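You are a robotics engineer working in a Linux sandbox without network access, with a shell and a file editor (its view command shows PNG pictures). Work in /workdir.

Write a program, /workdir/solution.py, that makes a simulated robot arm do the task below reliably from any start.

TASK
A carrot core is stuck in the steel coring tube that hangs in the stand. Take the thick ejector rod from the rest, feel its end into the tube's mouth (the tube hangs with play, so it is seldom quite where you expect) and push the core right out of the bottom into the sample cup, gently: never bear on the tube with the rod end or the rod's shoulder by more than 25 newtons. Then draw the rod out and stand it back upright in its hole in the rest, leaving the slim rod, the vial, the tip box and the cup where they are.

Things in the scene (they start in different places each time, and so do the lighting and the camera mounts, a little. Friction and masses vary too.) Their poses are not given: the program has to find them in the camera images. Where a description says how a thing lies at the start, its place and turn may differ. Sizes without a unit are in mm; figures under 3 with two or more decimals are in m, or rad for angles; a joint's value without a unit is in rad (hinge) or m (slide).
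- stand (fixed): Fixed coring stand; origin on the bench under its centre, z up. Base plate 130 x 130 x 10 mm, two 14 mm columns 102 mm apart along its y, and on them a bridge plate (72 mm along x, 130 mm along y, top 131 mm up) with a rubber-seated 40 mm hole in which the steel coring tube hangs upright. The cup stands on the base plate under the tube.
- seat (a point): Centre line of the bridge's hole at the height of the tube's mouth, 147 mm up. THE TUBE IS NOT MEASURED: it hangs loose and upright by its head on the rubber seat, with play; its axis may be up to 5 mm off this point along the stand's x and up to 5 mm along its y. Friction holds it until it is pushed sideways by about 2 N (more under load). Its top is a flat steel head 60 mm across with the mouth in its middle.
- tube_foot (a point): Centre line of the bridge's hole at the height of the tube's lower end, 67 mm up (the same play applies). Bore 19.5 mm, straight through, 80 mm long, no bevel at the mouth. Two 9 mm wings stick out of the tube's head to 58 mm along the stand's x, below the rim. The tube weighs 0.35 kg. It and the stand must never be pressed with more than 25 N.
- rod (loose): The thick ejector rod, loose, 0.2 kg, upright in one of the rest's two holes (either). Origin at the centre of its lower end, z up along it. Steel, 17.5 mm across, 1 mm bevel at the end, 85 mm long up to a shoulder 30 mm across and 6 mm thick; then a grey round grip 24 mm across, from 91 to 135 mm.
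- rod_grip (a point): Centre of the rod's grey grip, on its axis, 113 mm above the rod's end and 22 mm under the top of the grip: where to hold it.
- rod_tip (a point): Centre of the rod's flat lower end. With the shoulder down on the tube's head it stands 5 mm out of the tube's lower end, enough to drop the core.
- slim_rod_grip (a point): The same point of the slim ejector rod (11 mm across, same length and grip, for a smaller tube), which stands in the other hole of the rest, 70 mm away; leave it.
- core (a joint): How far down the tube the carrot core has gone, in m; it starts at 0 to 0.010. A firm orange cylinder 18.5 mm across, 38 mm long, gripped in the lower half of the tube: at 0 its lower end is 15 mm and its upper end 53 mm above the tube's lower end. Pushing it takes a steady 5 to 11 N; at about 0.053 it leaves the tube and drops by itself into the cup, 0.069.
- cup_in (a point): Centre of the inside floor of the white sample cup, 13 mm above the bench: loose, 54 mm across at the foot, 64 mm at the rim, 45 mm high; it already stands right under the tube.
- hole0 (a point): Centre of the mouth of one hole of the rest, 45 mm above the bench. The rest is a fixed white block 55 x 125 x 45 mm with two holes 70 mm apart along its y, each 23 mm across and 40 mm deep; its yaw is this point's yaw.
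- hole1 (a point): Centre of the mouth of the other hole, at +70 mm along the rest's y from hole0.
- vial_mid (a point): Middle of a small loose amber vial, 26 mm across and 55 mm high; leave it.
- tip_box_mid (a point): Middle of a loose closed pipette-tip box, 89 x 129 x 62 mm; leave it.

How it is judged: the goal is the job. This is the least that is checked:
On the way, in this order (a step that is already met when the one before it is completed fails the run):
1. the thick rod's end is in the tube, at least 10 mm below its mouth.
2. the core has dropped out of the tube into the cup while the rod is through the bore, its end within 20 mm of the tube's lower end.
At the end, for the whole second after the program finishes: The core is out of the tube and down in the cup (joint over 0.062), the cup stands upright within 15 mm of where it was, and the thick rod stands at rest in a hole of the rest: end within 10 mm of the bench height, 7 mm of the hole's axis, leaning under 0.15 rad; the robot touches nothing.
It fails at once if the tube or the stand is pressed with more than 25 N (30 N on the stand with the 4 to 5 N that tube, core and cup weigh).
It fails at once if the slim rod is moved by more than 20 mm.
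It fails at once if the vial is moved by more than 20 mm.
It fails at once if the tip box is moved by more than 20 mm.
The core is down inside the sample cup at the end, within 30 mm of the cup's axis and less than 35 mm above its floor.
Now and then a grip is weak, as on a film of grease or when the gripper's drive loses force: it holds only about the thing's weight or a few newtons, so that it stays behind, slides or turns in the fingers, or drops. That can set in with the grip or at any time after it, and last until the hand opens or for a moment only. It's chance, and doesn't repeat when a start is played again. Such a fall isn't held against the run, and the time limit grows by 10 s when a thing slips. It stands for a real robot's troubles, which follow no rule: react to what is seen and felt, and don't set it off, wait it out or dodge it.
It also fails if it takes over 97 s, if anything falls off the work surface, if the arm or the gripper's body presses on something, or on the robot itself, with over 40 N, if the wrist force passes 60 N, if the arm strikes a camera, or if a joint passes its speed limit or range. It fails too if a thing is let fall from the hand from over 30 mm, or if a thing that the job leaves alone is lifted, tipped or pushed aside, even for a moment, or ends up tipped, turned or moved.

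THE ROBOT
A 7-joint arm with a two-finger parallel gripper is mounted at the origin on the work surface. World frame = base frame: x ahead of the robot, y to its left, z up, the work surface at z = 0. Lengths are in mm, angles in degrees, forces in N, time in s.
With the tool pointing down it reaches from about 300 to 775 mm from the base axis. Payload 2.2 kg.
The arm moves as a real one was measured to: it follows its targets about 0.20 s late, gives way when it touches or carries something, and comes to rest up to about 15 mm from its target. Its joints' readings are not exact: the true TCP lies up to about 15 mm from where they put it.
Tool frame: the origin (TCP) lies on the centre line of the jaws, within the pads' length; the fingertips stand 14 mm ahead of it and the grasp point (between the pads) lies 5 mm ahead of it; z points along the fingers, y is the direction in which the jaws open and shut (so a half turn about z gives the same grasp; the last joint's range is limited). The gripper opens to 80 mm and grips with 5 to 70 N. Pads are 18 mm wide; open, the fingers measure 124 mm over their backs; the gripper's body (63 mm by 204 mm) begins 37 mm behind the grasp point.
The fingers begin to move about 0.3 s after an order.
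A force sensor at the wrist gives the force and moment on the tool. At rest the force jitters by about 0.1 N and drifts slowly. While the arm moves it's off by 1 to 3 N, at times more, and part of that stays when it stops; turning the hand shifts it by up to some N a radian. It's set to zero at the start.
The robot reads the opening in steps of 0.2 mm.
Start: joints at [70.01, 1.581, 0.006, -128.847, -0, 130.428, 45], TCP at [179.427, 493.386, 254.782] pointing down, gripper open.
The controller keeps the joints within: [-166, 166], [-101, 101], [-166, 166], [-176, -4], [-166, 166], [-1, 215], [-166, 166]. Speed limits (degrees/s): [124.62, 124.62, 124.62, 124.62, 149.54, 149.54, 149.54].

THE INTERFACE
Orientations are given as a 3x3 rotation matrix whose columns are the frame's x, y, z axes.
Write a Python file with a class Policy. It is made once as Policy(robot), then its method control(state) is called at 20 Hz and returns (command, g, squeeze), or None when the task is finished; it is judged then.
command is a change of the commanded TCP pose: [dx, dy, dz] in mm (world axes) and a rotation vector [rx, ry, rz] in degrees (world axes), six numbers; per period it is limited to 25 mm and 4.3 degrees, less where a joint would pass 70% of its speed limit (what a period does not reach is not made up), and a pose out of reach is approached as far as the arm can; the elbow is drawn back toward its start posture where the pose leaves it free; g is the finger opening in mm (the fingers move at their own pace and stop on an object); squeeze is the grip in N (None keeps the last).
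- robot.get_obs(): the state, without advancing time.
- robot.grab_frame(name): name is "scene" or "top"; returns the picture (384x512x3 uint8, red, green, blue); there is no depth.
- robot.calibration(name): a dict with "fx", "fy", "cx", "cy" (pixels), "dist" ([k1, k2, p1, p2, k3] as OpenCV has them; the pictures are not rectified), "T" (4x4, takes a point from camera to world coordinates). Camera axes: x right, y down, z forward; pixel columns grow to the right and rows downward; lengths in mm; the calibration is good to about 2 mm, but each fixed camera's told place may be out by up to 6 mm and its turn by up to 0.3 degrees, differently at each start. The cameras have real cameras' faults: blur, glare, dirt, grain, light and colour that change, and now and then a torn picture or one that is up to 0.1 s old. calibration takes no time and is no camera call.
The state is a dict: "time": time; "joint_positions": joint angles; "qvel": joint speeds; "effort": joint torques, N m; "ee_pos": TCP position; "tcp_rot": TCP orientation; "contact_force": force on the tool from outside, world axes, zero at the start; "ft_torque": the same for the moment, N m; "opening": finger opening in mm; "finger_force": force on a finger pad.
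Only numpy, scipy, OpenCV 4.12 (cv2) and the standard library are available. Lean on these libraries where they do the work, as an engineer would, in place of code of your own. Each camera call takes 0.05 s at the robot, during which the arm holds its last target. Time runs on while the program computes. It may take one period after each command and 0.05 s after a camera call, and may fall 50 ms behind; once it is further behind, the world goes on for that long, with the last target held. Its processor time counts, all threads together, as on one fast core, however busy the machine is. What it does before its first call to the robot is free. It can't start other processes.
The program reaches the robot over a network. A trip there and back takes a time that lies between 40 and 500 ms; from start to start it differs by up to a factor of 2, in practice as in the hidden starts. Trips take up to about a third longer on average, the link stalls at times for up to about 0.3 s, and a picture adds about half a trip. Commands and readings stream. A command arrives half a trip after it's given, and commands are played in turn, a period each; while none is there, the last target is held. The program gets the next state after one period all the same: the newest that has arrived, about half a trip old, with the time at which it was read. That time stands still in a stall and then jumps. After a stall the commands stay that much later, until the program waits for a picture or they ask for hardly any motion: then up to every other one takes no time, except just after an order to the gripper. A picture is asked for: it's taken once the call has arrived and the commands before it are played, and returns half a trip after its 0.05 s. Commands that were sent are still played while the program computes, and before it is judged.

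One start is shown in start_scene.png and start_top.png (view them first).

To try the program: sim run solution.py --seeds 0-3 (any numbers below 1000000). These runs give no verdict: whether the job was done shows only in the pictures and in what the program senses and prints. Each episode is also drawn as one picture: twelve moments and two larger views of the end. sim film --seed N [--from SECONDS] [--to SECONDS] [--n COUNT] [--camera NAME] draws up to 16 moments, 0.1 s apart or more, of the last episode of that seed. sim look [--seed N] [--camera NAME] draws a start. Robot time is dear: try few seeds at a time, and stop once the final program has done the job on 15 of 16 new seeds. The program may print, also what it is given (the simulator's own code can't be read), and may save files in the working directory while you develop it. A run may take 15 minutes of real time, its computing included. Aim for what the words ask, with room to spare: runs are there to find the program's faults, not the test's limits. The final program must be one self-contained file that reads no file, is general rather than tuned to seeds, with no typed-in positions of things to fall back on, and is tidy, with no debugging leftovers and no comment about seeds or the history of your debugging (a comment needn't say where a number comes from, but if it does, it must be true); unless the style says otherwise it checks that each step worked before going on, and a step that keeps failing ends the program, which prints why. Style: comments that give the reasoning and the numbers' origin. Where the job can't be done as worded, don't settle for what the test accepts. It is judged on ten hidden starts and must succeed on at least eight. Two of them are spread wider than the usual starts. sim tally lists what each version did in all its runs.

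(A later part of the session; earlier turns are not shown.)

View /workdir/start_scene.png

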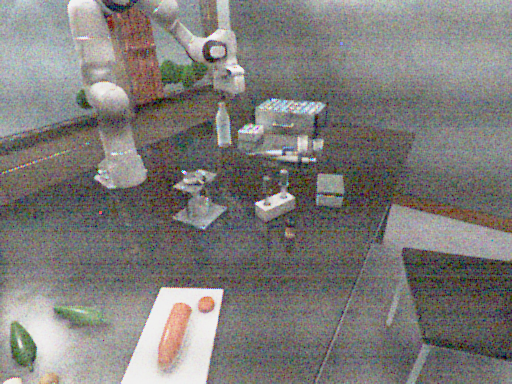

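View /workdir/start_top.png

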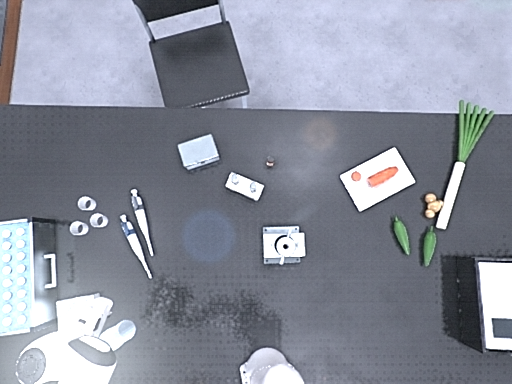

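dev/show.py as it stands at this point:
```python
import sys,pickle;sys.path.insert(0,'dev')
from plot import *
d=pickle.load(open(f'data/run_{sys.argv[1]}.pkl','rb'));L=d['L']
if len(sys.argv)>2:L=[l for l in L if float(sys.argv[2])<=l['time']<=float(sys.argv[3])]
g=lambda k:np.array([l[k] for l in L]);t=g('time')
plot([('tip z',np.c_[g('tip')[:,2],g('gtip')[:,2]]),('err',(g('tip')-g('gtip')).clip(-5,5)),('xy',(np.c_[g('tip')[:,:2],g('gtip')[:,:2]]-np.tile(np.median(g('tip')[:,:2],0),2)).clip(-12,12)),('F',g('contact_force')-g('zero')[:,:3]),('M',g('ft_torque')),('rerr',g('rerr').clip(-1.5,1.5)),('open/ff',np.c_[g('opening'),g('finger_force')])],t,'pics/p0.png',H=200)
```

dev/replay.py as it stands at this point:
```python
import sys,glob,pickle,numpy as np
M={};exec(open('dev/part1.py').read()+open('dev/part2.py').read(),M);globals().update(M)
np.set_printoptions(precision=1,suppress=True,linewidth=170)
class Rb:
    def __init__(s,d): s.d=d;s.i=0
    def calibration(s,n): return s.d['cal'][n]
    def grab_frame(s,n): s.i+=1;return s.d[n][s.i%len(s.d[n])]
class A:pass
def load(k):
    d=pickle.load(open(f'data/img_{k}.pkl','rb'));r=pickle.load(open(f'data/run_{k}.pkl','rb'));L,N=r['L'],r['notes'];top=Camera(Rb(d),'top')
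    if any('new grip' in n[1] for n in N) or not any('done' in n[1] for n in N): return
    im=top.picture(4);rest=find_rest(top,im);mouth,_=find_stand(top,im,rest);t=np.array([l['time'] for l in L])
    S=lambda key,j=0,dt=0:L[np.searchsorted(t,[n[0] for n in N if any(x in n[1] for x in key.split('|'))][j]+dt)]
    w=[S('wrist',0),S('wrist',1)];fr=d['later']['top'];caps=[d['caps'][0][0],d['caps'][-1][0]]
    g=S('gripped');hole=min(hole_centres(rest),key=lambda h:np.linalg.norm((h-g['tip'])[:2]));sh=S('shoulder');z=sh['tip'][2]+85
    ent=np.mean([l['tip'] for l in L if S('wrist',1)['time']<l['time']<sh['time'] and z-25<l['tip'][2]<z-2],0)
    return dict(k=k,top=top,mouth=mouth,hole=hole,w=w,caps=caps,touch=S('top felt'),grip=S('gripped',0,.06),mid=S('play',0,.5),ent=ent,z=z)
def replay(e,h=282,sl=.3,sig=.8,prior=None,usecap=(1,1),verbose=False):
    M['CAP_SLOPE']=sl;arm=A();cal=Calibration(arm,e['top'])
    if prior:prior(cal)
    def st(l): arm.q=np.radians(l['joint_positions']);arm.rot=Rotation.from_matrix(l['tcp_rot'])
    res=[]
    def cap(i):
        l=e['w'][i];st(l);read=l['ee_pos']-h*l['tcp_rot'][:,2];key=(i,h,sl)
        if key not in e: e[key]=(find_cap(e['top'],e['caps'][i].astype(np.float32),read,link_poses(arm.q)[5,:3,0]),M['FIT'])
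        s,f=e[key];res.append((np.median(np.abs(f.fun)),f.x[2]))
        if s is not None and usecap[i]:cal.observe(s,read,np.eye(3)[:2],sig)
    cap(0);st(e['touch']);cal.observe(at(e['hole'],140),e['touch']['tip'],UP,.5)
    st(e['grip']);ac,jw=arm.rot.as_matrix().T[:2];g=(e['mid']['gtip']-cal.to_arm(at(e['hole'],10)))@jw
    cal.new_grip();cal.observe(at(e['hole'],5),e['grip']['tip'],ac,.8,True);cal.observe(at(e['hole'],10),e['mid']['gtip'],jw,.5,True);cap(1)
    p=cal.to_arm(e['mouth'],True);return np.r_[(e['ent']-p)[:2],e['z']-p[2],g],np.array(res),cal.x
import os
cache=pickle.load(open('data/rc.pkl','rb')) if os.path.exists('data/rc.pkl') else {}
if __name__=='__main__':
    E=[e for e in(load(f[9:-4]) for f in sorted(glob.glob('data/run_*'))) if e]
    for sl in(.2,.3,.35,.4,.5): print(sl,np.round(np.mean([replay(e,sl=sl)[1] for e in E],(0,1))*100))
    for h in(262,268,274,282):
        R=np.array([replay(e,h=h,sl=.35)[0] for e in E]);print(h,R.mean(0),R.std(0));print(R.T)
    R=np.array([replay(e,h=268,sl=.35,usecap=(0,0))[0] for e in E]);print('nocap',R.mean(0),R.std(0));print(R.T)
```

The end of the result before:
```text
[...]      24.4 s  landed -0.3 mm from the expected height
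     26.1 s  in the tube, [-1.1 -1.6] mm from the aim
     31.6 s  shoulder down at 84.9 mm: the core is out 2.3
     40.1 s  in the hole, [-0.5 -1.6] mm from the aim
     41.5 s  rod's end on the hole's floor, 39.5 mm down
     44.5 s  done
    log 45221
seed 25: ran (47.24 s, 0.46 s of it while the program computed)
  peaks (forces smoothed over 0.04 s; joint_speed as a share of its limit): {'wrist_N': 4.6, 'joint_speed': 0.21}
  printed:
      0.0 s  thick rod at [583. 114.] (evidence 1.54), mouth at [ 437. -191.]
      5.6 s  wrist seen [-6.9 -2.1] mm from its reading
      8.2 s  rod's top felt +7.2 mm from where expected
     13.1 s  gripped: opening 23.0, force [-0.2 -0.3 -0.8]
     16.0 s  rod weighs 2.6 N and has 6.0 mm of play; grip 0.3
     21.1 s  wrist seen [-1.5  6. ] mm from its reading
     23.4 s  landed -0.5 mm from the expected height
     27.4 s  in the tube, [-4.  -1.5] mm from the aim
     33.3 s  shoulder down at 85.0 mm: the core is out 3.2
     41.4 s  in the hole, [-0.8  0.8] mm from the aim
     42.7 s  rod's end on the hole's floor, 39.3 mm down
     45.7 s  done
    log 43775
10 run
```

```bash
cd /workdir; cat > dev/fit.py <<'E'
import sys;sys.path.insert(0,'dev')
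from replay import *
E=[e for e in(load(f[9:-4]) for f in sorted(glob.glob('data/run_*'))) if e]
for h in(280,285,290,295):
    R=np.array([replay(e,h=h,sl=.32)[0] for e in E]);print(h,R.mean(0),R.std(0))
h=285
o=[replay(e,h=h,sl=.32) for e in E];R=np.array([x[0] for x in o]);X=np.array([x[2] for x in o])
print(np.c_[R,[np.hypot(*e['hole'][:2]) for e in E],[np.hypot(*e['mouth'][:2]) for e in E],[e['mouth'][1]-e['hole'][1] for e in E],[np.degrees(np.arctan2(*e['grip']['tcp_rot'][1::-1,0])) for e in E]])
print('x',np.degrees(X[:,:7]).mean(0).round(2).tolist(),np.degrees(X[:,:7]).std(0).round(2).tolist(),X[:,7:10].mean(0),X[:,13:].mean(0),X[:,13:].std(0))
for sig in(.4,1.5,3):
    R=np.array([replay(e,h=h,sl=.32,sig=sig)[0] for e in E]);print('sig',sig,R.mean(0),R.std(0))
def res(p,Es=E,sj=.3):
    def prior(c): c.x[:7]=np.radians(p);c.cov[:7,:7]=np.eye(7)*np.radians(sj)**2
    return np.array([replay(e,h=h,sl=.32,prior=prior)[0] for e in Es])
for sj in(.3,.15):
  R0=res(np.zeros(7),sj=sj);J=np.stack([res(d,sj=sj)-R0 for d in np.eye(7)],-1);W=np.array([1,1,3,1])
  def sol(m):
    A=(J[m]*W[:,None]).reshape(-1,7);return np.linalg.solve(A.T@A+np.eye(7)/.5**2,-A.T@(R0[m]*W).ravel())
  p=sol(np.arange(len(E)));loo=np.array([R0[i]+J[i]@sol(np.arange(len(E))!=i) for i in range(len(E))]);print(sj,p.round(2).tolist(),'loo',loo.mean(0),loo.std(0))
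E
python3 dev/fit.py
```

```text
280 [-2.5 -1.7  0.   0.7] [1.7 1.1 0.3 0.5]
285 [-2.5 -1.  -0.1 -0.1] [1.5 1.  0.3 0.7]
290 [-2.4 -0.4 -0.2 -1. ] [1.3 1.1 0.2 1.1]
295 [-2.3  0.3 -0.3 -1.8] [1.2 1.3 0.2 1.5]
[[  -2.5   -3.2   -0.2   -0.6  539.9  644.2 -117.2   77.8]
 [  -4.5    0.    -0.5   -1.   616.5  435.2 -341.7  107.6]
 [  -1.7    0.    -0.2   -1.5  625.   555.6 -349.8  118.4]
 [  -4.8   -1.5    0.1    0.2  593.7  477.2 -305.1   59.8]
 [  -2.1   -1.9    0.3    0.3  551.4  605.  -320.4  120.2]
 [  -1.3   -1.3   -0.2    0.1  514.8  661.3 -258.6   88.7]
 [  -4.1   -0.1   -0.5    0.8  657.5  569.7 -242.6   67.4]
 [  -4.5   -1.9   -0.3    0.5  660.3  485.5 -274.4   70.3]
 [  -2.7   -1.4   -0.2   -0.5  666.6  494.8 -342.7   98. ]
 [  -0.    -0.1   -0.1    0.   569.2  501.5 -258.2   70.2]
 [  -2.5   -2.1    0.1    0.3  490.6  568.  -300.5  105.3]
 [  -2.6   -1.6    0.2   -0.2  600.2  548.4 -329.6   93.2]
 [  -3.5   -1.9    0.1    0.6  555.3  481.3 -354.9  115.4]
 [  -2.3    0.1   -0.4   -0.2  633.1  530.9 -227.6  101.5]
 [  -0.6    0.2   -0.1   -1.   518.1  502.8 -263.2  124.9]
 [  -0.2    0.1    0.4    0.9  467.1  585.3 -368.4   86. ]]
x [-0.04, 0.39, 0.05, -0.5, 0.0, -0.1, -0.0] [0.07, 0.05, 0.13, 0.08, 0.03, 0.07, 0.0] [ 0.4 -1.1  4.3] [-0.6 -0.1] [0.5 0.1]
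sig 0.4 [-2.6 -0.5 -0.2 -0.1] [1.4 1.1 0.3 0.7]
sig 1.5 [-2.3 -1.7  0.   0.1] [1.6 1.  0.2 0.6]
sig 3 [-2.1 -2.2  0.1  0.5] [1.9 1.1 0.2 1.1]
0.3 [1.0, 0.35, 0.25, 0.15, 0.52, -0.01, -0.08] loo [-0.4 -0.   0.   0.1] [1.6 1.2 0.3 0.6]
0.15 [0.83, 0.53, -0.06, -0.22, 0.47, -0.03, 0.01] loo [-0.3 -0.   0.   0. ] [1.7 1.2 0.3 0.6]
```

```bash
cd /workdir; cat > dev/fit2.py <<'E'
import sys;sys.path.insert(0,'dev')
from replay import *
from scipy.optimize import least_squares
E=[e for e in(load(f[9:-4]) for f in sorted(glob.glob('data/run_*'))) if e];M['CAP_SLOPE']=.32
for e in E:
    e['seen']=[find_cap(e['top'],c.astype(np.float32),l['ee_pos']-285*l['tcp_rot'][:,2],link_poses(np.radians(l['joint_positions']))[5,:3,0]) for c,l in zip(e['caps'],e['w'])]
def rp(e,p):
    arm=A();cal=Calibration(arm,e['top']);cur={}
    def st(l): arm.q=np.radians(l['joint_positions']);arm.rot=Rotation.from_matrix(l['tcp_rot']);cur['l']=l
    def fix(pt):
        dq=np.radians(p[:7])-p[7:14]*1e-4*cur['l']['effort'];return 1000*jacobian(arm.q,pt)[:3]@dq
    out=[]
    def cap(i):
        l=e['w'][i];st(l);read=l['ee_pos']-(285+p[14])*l['tcp_rot'][:,2]+p[15]*link_poses(arm.q)[5,:3,0];read=read+fix(read)
        if i==0: out.extend((e['seen'][0]-cal.to_arm(e['seen'][0])*0-read)[:2]/4)
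        cal.observe(e['seen'][i],read,np.eye(3)[:2],.8)
    cap(0);st(e['touch']);t=e['touch']['tip'];out.append((t+fix(t))[2]-140);cal.observe(at(e['hole'],140),t+fix(t),UP,.5)
    st(e['grip']);ac,jw=arm.rot.as_matrix().T[:2];m=e['mid']['gtip'];m=m+fix(m);g=(m-cal.to_arm(at(e['hole'],10)))@jw;t=e['grip']['tip']
    cal.new_grip();cal.observe(at(e['hole'],5),t+fix(t),ac,.8,True);cal.observe(at(e['hole'],10),m,jw,.5,True);cap(1)
    q=cal.to_arm(e['mouth'],True);t=at(e['ent'],e['z']);t=t+fix(t);return np.r_[(t-q)*[1,1,2],g,out]
sc=np.r_[[.3]*7,[3]*7,5,2]
for name,idx in(('off',list(range(7))+[14,15]),('comp',list(range(7,16))),('all',list(range(16))),('c24',[8,10,14,15])):
    def full(x): p=np.zeros(16);p[idx]=x;return p
    f=least_squares(lambda x:np.r_[np.ravel([rp(e,full(x)) for e in E]),x/sc[idx]],np.zeros(len(idx)),max_nfev=3)
    R=np.array([rp(e,full(f.x)) for e in E]);print(name,full(f.x).round(2).tolist(),R.mean(0),R.std(0))
E
python3 dev/fit2.py
```

```text
off [0.04, 0.62, 0.11, -0.18, 0.67, -0.02, -0.1, 0.0, 0.0, 0.0, 0.0, 0.0, 0.0, 0.0, 2.24, -0.51] [-0.9  0.1 -0.4  0.2 -0.7 -0.5  0.1] [1.5 1.1 0.4 0.8 0.8 0.8 0.1]
comp [0.0, 0.0, 0.0, 0.0, 0.0, 0.0, 0.0, 0.03, 2.1, 0.02, 1.9, -0.06, -0.01, 0.0, 0.5, -0.13] [-2.3 -1.1 -0.5  0.4 -0.7 -0.4  1.8] [1.1 1.1 2.6 0.6 0.9 0.7 0.6]
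all [0.1, 0.21, 0.02, -0.75, 0.53, 0.08, -0.07, 0.03, 0.87, -0.14, -2.01, 0.08, -0.38, -0.0, 0.83, -0.14] [-0.7  0.1 -0.1  0.2 -0.5 -0.3  0.1] [1.4 1.2 0.6 0.7 0.9 0.7 0.1]
c24 [0.0, 0.0, 0.0, 0.0, 0.0, 0.0, 0.0, 0.0, 2.1, 0.0, 1.9, 0.0, 0.0, 0.0, 0.5, -0.13] [-2.3 -1.1 -0.5  0.4 -0.7 -0.4  1.8] [1.1 1.1 2.6 0.6 0.9 0.7 0.6]
```

```bash
cd /workdir; python3 dev/show.py 43185 10 31
```

View /workdir/pics/p0.png

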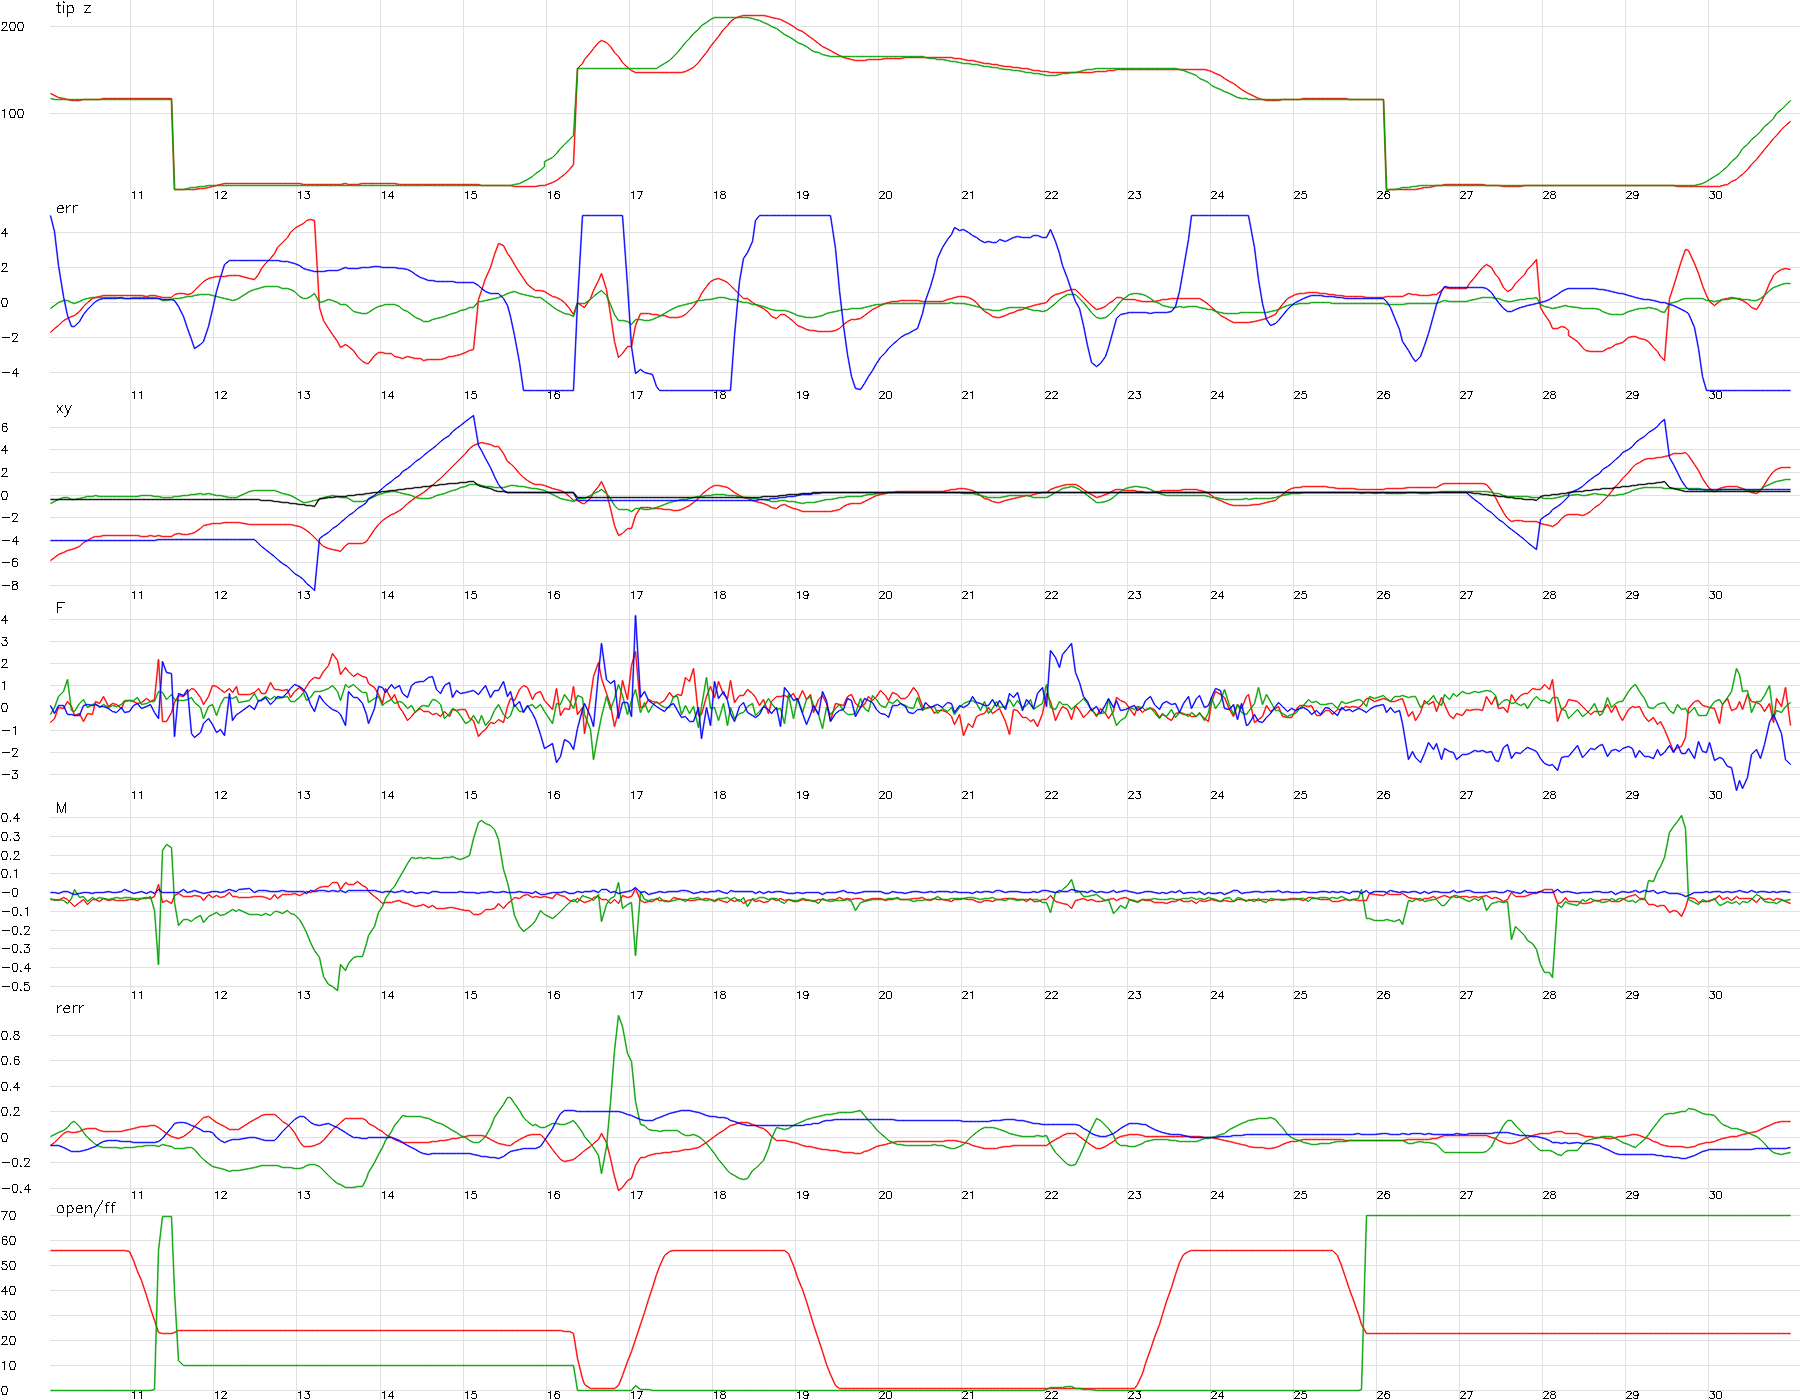

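```bash
cd /workdir; python3 - <<'E'
import pickle,glob,numpy as np
for f in sorted(glob.glob('data/run_*')):
    d=pickle.load(open(f,'rb'));L=d['L'];H=[l for l in L if 21<l['opening']<25 and l['finger_force']>3]
    segs=[H] if '43185' not in f else [[l for l in H if a<l['time']<b] for a,b in((27,66),(76,103))]
    for H in segs:
        m=np.array([(l['ft_torque']-l['zero'][3:] if len(l['zero'])>3 else l['ft_torque'])@l['tcp_rot'] for l in H]);ff=np.array([l['finger_force'] for l in H])
        print(f[9:14],np.percentile(np.abs(m),98,axis=0).round(2),np.percentile(ff,2).round(),np.percentile([l['opening'] for l in H],[2,98]))
E
```

```bash
cd /workdir; cat dev/part1.py | sed -n 1,330p
```

```text
42840 [0.57 0.25 0.01] 70.0 [22.796 22.796]
42930 [0.49 0.41 0.02] 69.0 [22.796 22.796]
43185 [0.48 0.13 0.02] 70.0 [22.796 22.796]
43185 [0.37 0.17 0.01] 70.0 [22.796 22.796]
43470 [0.35 0.15 0.03] 70.0 [22.796 22.796]
43775 [0.48 0.22 0.02] 69.0 [22.96 22.96]
43969 [0.41 0.15 0.02] 69.0 [22.796 22.796]
44057 [0.45 0.26 0.01] 70.0 [22.796 22.796]
44107 [0.48 0.17 0.03] 69.0 [22.796 22.796]
44770 [0.5  0.17 0.01] 69.0 [22.796 22.96 ]
45068 [0.38 0.21 0.03] 69.0 [22.96 22.96]
45221 [0.41 0.17 0.02] 69.0 [22.796 22.796]
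45252 [0.46 0.14 0.02] 70.0 [22.796 22.796]
45465 [0.44 0.18 0.01] 69.0 [22.796 22.796]
46203 [0.49 0.15 0.02] 69.0 [22.796 22.796]
46257 [0.46 0.17 0.02] 69.0 [22.96 22.96]
46321 [0.37 0.13 0.01] 70.0 [22.796 22.796]
46795 [0.31 0.11 0.03] 70.0 [22.796 22.796]
46821 [0.53 0.14 0.03] 69.0 [22.96 22.96]
```

```text
"""Ejects a carrot core from its tube with the thick rod, then puts the rod back.

The top camera gives the rest and the tube's mouth, the scene camera tells the thick rod from the
slim one. Neither the cameras nor the joint readings are good to the rod's 1 mm of clearance, so
the arm is calibrated as it works: from the cap on its wrist, seen from above, and from touching
the rod's top and the walls of its hole. What error remains is felt out on the tube's head.
"""
from collections import deque

import cv2
import numpy as np
from scipy.ndimage import gaussian_filter1d
from scipy.optimize import least_squares
from scipy.spatial.transform import Rotation

cv2.setNumThreads(1)

# ---------------------------------------------------------------------------------------------
# Sizes in mm, from the task description.
# ---------------------------------------------------------------------------------------------
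REST_SIZE, REST_TOP, HOLE_R, HOLE_PITCH, HOLE_FLOOR = (55, 125), 45, 11.5, 70, 5
THICK_R, SLIM_R, SHOULDER_R, GRIP_R = 8.75, 5.5, 15, 12
SHAFT_LEN, GRIP_FROM, GRIP_MID, ROD_LEN = 85, 91, 113, 135
BRIDGE_SIZE, BRIDGE_TOP, BASE_SIZE, BASE_TOP = (72, 130), 131, (130, 130), 10
MOUTH_Z, MOUTH_R, HEAD_R, TUBE_LEN = 147, 9.75, 30, 80
REACH = (300, 775)
FINGERTIP, GRASP_POINT = 14, 5  # ahead of the TCP
UP = np.array([0.0, 0.0, 1.0])

# The dark round cap on top of the wrist, on the tool's axis; measured in the top camera.
CAP_R, CAP_SLOPE, CAP_BEHIND_TCP = 32.5, 0.32, 285


class Failure(Exception):
    """A step could not be done; the message says why."""


class Slip(Exception):
    """The rod has left the fingers or has moved in them: it has to be gripped anew."""


def heading(angle):
    return np.array([np.cos(angle), np.sin(angle), 0.0])


def at(xy, z):
    return np.array([xy[0], xy[1], z], float)


def circle(centre, radius, n=24):
    a = np.linspace(0, 2 * np.pi, n, endpoint=False)
    return centre + radius * np.c_[np.cos(a), np.sin(a), 0 * a]


def rectangle(centre, yaw, size):
    ex, ey = heading(yaw) * size[0] / 2, heading(yaw + np.pi / 2) * size[1] / 2
    return centre + np.array([ex + ey, ey - ex, -ex - ey, ex - ey])


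def cylinder(xy, radius, z0, z1):
    return np.vstack([circle(at(xy, z0), radius), circle(at(xy, z1), radius)])


def hole_centres(rest):
    """The two holes of a rest at (x, y, yaw), at bench height."""
    along = heading(rest[2] + np.pi / 2) * HOLE_PITCH / 2
    return at(rest, 0) + np.array([-along, along])


# ---------------------------------------------------------------------------------------------
# Vision
# ---------------------------------------------------------------------------------------------
class Camera:
    def __init__(self, robot, name):
        cal = robot.calibration(name)
        self.robot, self.name = robot, name
        self.focal = np.array([cal["fx"], cal["fy"]])
        self.centre = np.array([cal["cx"], cal["cy"]])
        self.dist = np.array(cal["dist"], float)
        pose = np.array(cal["T"], float)
        self.rot, self.pos = pose[:3, :3], pose[:3, 3]

    def project(self, points):
        """OpenCV's lens model, written out because cv2.projectPoints also builds a Jacobian,
        which is too slow for whole grids of points."""
        p = (np.asarray(points, float) - self.pos) @ self.rot
        x, y = p[..., 0] / p[..., 2], p[..., 1] / p[..., 2]
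        k1, k2, p1, p2, k3 = self.dist
        r = x * x + y * y
        radial = 1 + r * (k1 + r * (k2 + r * k3))
        u = x * radial + 2 * p1 * x * y + p2 * (r + 2 * x * x)
        v = y * radial + 2 * p2 * x * y + p1 * (r + 2 * y * y)
        return np.stack([u, v], -1) * self.focal + self.centre

    def sample(self, image, points):
        """Brightness at world points (any array shape ending in 3)."""
        uv = self.project(points).astype(np.float32)
        flat = uv.reshape(-1, uv.shape[-2], 2)
        return cv2.remap(image, flat, None, cv2.INTER_LINEAR,
                         borderMode=cv2.BORDER_REPLICATE).reshape(uv.shape[:-1])

    def picture(self, count):
        """A grey picture from several frames. The median throws out a torn frame; clipping to
        it and then averaging keeps the better noise of a mean."""
        frames = np.array([self.robot.grab_frame(self.name) for _ in range(count)], np.float32)
        frames = np.array([self.grey(f) for f in frames])
        median = np.median(frames, 0)
        limit = 4 * np.abs(frames - median)[:, ::4, ::4].mean() + 2
        return np.clip(frames, median - limit, median + limit).mean(0).astype(np.float32)

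    def grey(self, rgb):
        if self.name == "top":
            return rgb @ np.array([0.299, 0.587, 0.114], np.float32)
        # The scene camera interpolates an RGGB mosaic, which frays every edge. The things of
        # interest are grey, so each pixel's own colour, white-balanced, is a sharper picture.
        level = np.median(rgb[::4, ::4].reshape(-1, 3) / (rgb[::4, ::4, 1].reshape(-1, 1) + 1), 0)
        out = rgb[..., 1].copy()
        out[0::2, 0::2] = rgb[0::2, 0::2, 0] * level[1] / level[0]
        out[1::2, 1::2] = rgb[1::2, 1::2, 2] * level[1] / level[2]
        return out


class Sketch:
    """Fits a drawing of convex patches to a window of a picture. Only the shapes are known:
    each patch's brightness is solved for, so the fit holds under any lighting."""
    FINE = 6  # drawing pixels per picture pixel

    def __init__(self, camera, image, points, margin):
        uv = camera.project(points)
        size = np.array(image.shape[::-1])
        self.low = np.clip(np.floor(uv.min(0) - margin).astype(int), 0, size - 2)
        high = np.clip(np.ceil(uv.max(0) + margin).astype(int), self.low + 2, size)
        self.camera = camera
        self.pixels = image[self.low[1]:high[1], self.low[0]:high[0]]
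        v, u = np.meshgrid(*(np.linspace(-1, 1, n) for n in self.pixels.shape), indexing="ij")
        self.u, self.v = u, v

    def draw(self, patches, shift=(0, 0), blur=0.6):
        """Paints (label, points) patches back to front; returns each label's cover per pixel."""
        h, w = self.pixels.shape
        canvas = np.zeros((h * self.FINE, w * self.FINE), np.uint8)
        names = ["ground"]
        for name, points in patches:
            if name not in names:
                names.append(name)
            uv = (self.camera.project(points) + shift - self.low + 0.5) * self.FINE - 0.5
            hull = cv2.convexHull(np.round(uv * 16).astype(np.int32))
            cv2.fillConvexPoly(canvas, hull, names.index(name), cv2.LINE_8, 4)
        return {name: cv2.GaussianBlur(cv2.resize((canvas == i).astype(np.float32), (w, h),
                                                  interpolation=cv2.INTER_AREA), (5, 5), blur)
                for i, name in enumerate(names)}

    def near(self, points, shift=(0, 0)):
        return self.draw([("in", points)], shift)["in"] > 0.5

    def misfit(self, cover, use):
        """What the best brightnesses leave unexplained; the ground may have a gradient."""
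        columns = [*cover.values(), cover["ground"] * self.u, cover["ground"] * self.v]
        a, b = np.array([c[use] for c in columns], float).T, self.pixels[use]
        return a @ np.linalg.solve(a.T @ a + 1e-3 * np.eye(len(columns)), a.T @ b) - b


def refine(residual, start, step, rounds=8):
    """Least squares with differences wide enough to span the drawing's pixels."""
    def jacobian(x):
        return np.array([(residual(x + d) - residual(x - d)) / (2 * d.sum())
                         for d in np.diag(step)]).T
    scale = max(np.abs(residual(np.array(start, float))).mean(), 1.0)
    return least_squares(residual, start, jacobian, x_scale=step, loss="soft_l1", f_scale=scale,
                         ftol=2e-3, max_nfev=rounds).x


def bench_grid(z, step):
    """Points at height z over the arm's reach ahead of it, and which of them it can reach."""
    x, y = np.meshgrid(np.arange(180, 860, step), np.arange(-520, 560, step), indexing="ij")
    radius = np.hypot(x, y)
    return np.stack([x, y, 0 * x + z], -1), (radius > REACH[0]) & (radius < REACH[1])


def outline_steps(camera, image, centres, yaw, size, gap=3.0):
    """Brightness inside minus outside along a rectangle's sides: [centre, side, point]."""
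    t = np.linspace(-0.9, 0.9, 14)[:, None]
    inner, outer = [], []
    for k in range(4):
        normal, along = heading(yaw + k * np.pi / 2), heading(yaw + (k + 1) * np.pi / 2)
        side = normal * size[k % 2] / 2 + t * along * size[1 - k % 2] / 2
        inner.append(side - gap * normal)
        outer.append(side + gap * normal)
    centres = np.asarray(centres)[:, None, None]
    return (camera.sample(image, centres + np.array(inner))
            - camera.sample(image, centres + np.array(outer)))


def peaks(score, count, radius):
    """Indices of the best local maxima of a score map."""
    top = cv2.dilate(score, np.ones((2 * radius + 1,) * 2, np.uint8))
    index = np.argwhere((score == top) & (score > 0))
    return [tuple(i) for i in index[np.argsort(-score[tuple(index.T)])[:count]]]


def offsets(reach, step):
    r = np.arange(-reach, reach + step / 2, step)
    return np.array([(x, y, 0) for x in r for y in r], float)


def rest_patches(camera, rest, radii=(7, 7), lean=(0, 0), grow=0.0):
    """The rest and its rods as `camera` sees them; `lean` shifts each rod across the view."""
    size = np.add(REST_SIZE, 2 * grow)
    top = rectangle(at(rest, REST_TOP), rest[2], size)
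    foot = rectangle(at(rest, 0), rest[2], size)
    patches = []
    for k in range(4):
        middle = (top[k - 1] + top[k]) / 2
        if (middle - at(rest, REST_TOP)) @ (camera.pos - middle) > 0:
            patches.append((f"side{k}", np.vstack([top[[k - 1, k]], foot[[k - 1, k]]])))
    patches.append(("rest", top))
    holes = hole_centres(rest)
    patches += [("hole", circle(at(h, REST_TOP), HOLE_R)) for h in holes]
    for i in np.argsort(-np.linalg.norm(holes - camera.pos, axis=1)):
        view = at(holes[i] - camera.pos, 0)
        view /= np.linalg.norm(view)
        across = np.cross(view, UP)
        axis, r = holes[i] + lean[i] * across, radii[i]
        # The shaft is seen down to the hole's near rim.
        rim = [at(axis + s * across - view * np.sqrt(HOLE_R ** 2 - s * s), REST_TOP)
               for s in np.linspace(-r, r, 7)]
        neck = [at(axis + s * across, HOLE_FLOOR + SHAFT_LEN) for s in (-r, r)]
        patches += [
            (f"shaft{i}", np.array(rim + neck)),
            (f"shoulder{i}", cylinder(axis, SHOULDER_R, HOLE_FLOOR + SHAFT_LEN, HOLE_FLOOR + GRIP_FROM)),
            (f"grip{i}", cylinder(axis, GRIP_R, HOLE_FLOOR + GRIP_FROM, HOLE_FLOOR + ROD_LEN)),
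            (f"end{i}", circle(at(axis, HOLE_FLOOR + ROD_LEN), GRIP_R))]
    return patches


def find_rest(top, image):
    """(x, y, yaw) of the rest: a bright 55 x 125 mm rectangle with all four edges present."""
    grid, reachable = bench_grid(REST_TOP, 5)
    plan = top.sample(cv2.GaussianBlur(image, (0, 0), 1), grid)
    # A cheap first pass: bright spots no wider than the rest.
    blob = cv2.GaussianBlur(plan, (0, 0), 4) - cv2.GaussianBlur(plan, (0, 0), 12)

    def best_outline(centres, yaws, gap):
        score = np.array([np.sqrt(outline_steps(top, image, centres, a, REST_SIZE, gap).clip(0)).mean(2)
                          for a in yaws])
        score = score.min(2) + score.mean(2)
        a, c = np.unravel_index(score.argmax(), score.shape)
        return score[a, c], centres[c], yaws[a]

    found = [best_outline(grid[i] + offsets(21, 7), np.radians(np.arange(-90, 90, 10)), 7)
             for i in peaks(blob * reachable, 10, 4)]
    found = [best_outline(c + offsets(6, 2), a + np.radians(np.arange(-8, 9, 2)), 3.5)
             for _, c, a in found]
    found.sort(key=lambda f: -f[0])
    if not found or found[0][0] < 5:
        raise Failure("the rest is not to be seen")
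    _, centre, yaw = found[0]
    around = rectangle(centre, yaw, np.add(REST_SIZE, 36))
    sketch = Sketch(top, image, around, 1)
    use = sketch.near(around)
    # Over-exposure makes the white block look larger, hence the free `grow`.
    return refine(lambda x: sketch.misfit(sketch.draw(rest_patches(top, x[:3], grow=x[3])), use),
                  [*centre[:2], yaw, 0], [1, 1, 0.02, 1])[:3]


def find_stand(top, image, rest):
    """The tube's mouth (a dark spot, brighter all round) and the stand's (x, y, yaw)."""
    grid, reachable = bench_grid(MOUTH_Z, 3)
    plan = cv2.GaussianBlur(top.sample(image, grid), (0, 0), 1.1)
    ring = np.zeros((15, 15), np.uint8)
    cv2.circle(ring, (7, 7), 6, 1)
    contrast = cv2.erode(plan, ring) - plan
    # The rods' grips on the white rest look much the same, so keep away from them.
    reachable &= np.linalg.norm(grid[..., :2] - rest[:2], axis=-1) > 85

    def stand_at(mouth):
        centres, yaws = at(mouth, 0) + offsets(6, 3), np.radians(np.arange(-90, 90, 4))
        steps = np.array([[outline_steps(top, image, centres + z * UP, a, size)
                           for z, size in ((BRIDGE_TOP, BRIDGE_SIZE), (BASE_TOP, BASE_SIZE))]
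                          for a in yaws])
        score = np.sqrt(steps.clip(0)).mean((1, 3, 4))
        a, c = np.unravel_index(score.argmax(), score.shape)
        return score[a, c], np.r_[centres[c, :2], yaws[a]]

    found = [(grid[i], contrast[i], *stand_at(grid[i])) for i in peaks(contrast * reachable, 3, 6)]
    if not found or max(f[1] for f in found) < 10:
        raise Failure("the tube's mouth is not to be seen")
    mouth, _, _, stand = max(found, key=lambda f: np.sqrt(f[1]) * f[2])
    sketch = Sketch(top, image, circle(mouth, 24), 1)
    use = sketch.near(circle(mouth, 22))
    # Seen aslant, the mouth shows the lit far wall next to the darker core, some 32 mm down.
    # Taking the two as one spot would put the centre up to 1 mm too near the camera.
    slant = 32 * at(top.pos - mouth, 0) / (top.pos[2] - MOUTH_Z)

    def residual(x):
        wall, floor = (sketch.draw([("in", circle(at(x, MOUTH_Z) + s, x[2]))], blur=0.1)["in"]
                       for s in (0, slant))
        cover = {"ground": 1 - wall, "wall": wall, "core": np.minimum(wall, floor)}
        return sketch.misfit({k: cv2.GaussianBlur(c, (5, 5), 0.6) for k, c in cover.items()}, use)

    x = refine(residual, [*mouth[:2], MOUTH_R], [1, 1, 1])
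    return at(x, MOUTH_Z), stand


def thick_rod_evidence(scene, image, rest, stand, mouth):
    """Positive if the thick rod is in hole 0, negative if in hole 1. Only the shafts differ,
    by about 2 pixels in the scene camera, so two independent measures are added up."""
    holes = hole_centres(rest)
    around = np.vstack([rectangle(at(rest, z), rest[2], np.add(REST_SIZE, 16)) for z in (-4, 50)])
    whole = np.vstack([around] + [cylinder(h, 20, 50, 150) for h in holes])
    sketch = Sketch(scene, image, whole, 7)
    front = []
    if np.linalg.norm(at(stand, 0) - scene.pos) < np.linalg.norm(at(rest, 0) - scene.pos):
        front = [("bridge", np.vstack([rectangle(at(stand, z), stand[2], BRIDGE_SIZE)
                                       for z in (BRIDGE_TOP - 8, BRIDGE_TOP)])),
                 ("head", cylinder(mouth, HEAD_R, BRIDGE_TOP, MOUTH_Z))]

    # The two cameras disagree by a few pixels: slide the drawing until it matches.
    cover = sketch.draw(rest_patches(scene, rest) + front)
    use = sketch.near(whole)
    pixels, best = sketch.pixels, (np.inf, None)
    for du in range(-6, 7):
        for dv in range(-6, 7):
            sketch.pixels = np.roll(pixels, (-dv, -du), (0, 1))
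            best = min(best, (np.square(sketch.misfit(cover, use)).mean(), (du, dv)))
    sketch.pixels = pixels
    use = sketch.near(whole, best[1])
    x = refine(lambda x: sketch.misfit(sketch.draw(
        rest_patches(scene, np.r_[rest[:2], x[2]], grow=x[3]) + front, x[:2]), use),
        [*best[1], rest[2], 0], [0.3, 0.3, 0.02, 1], 5)
```

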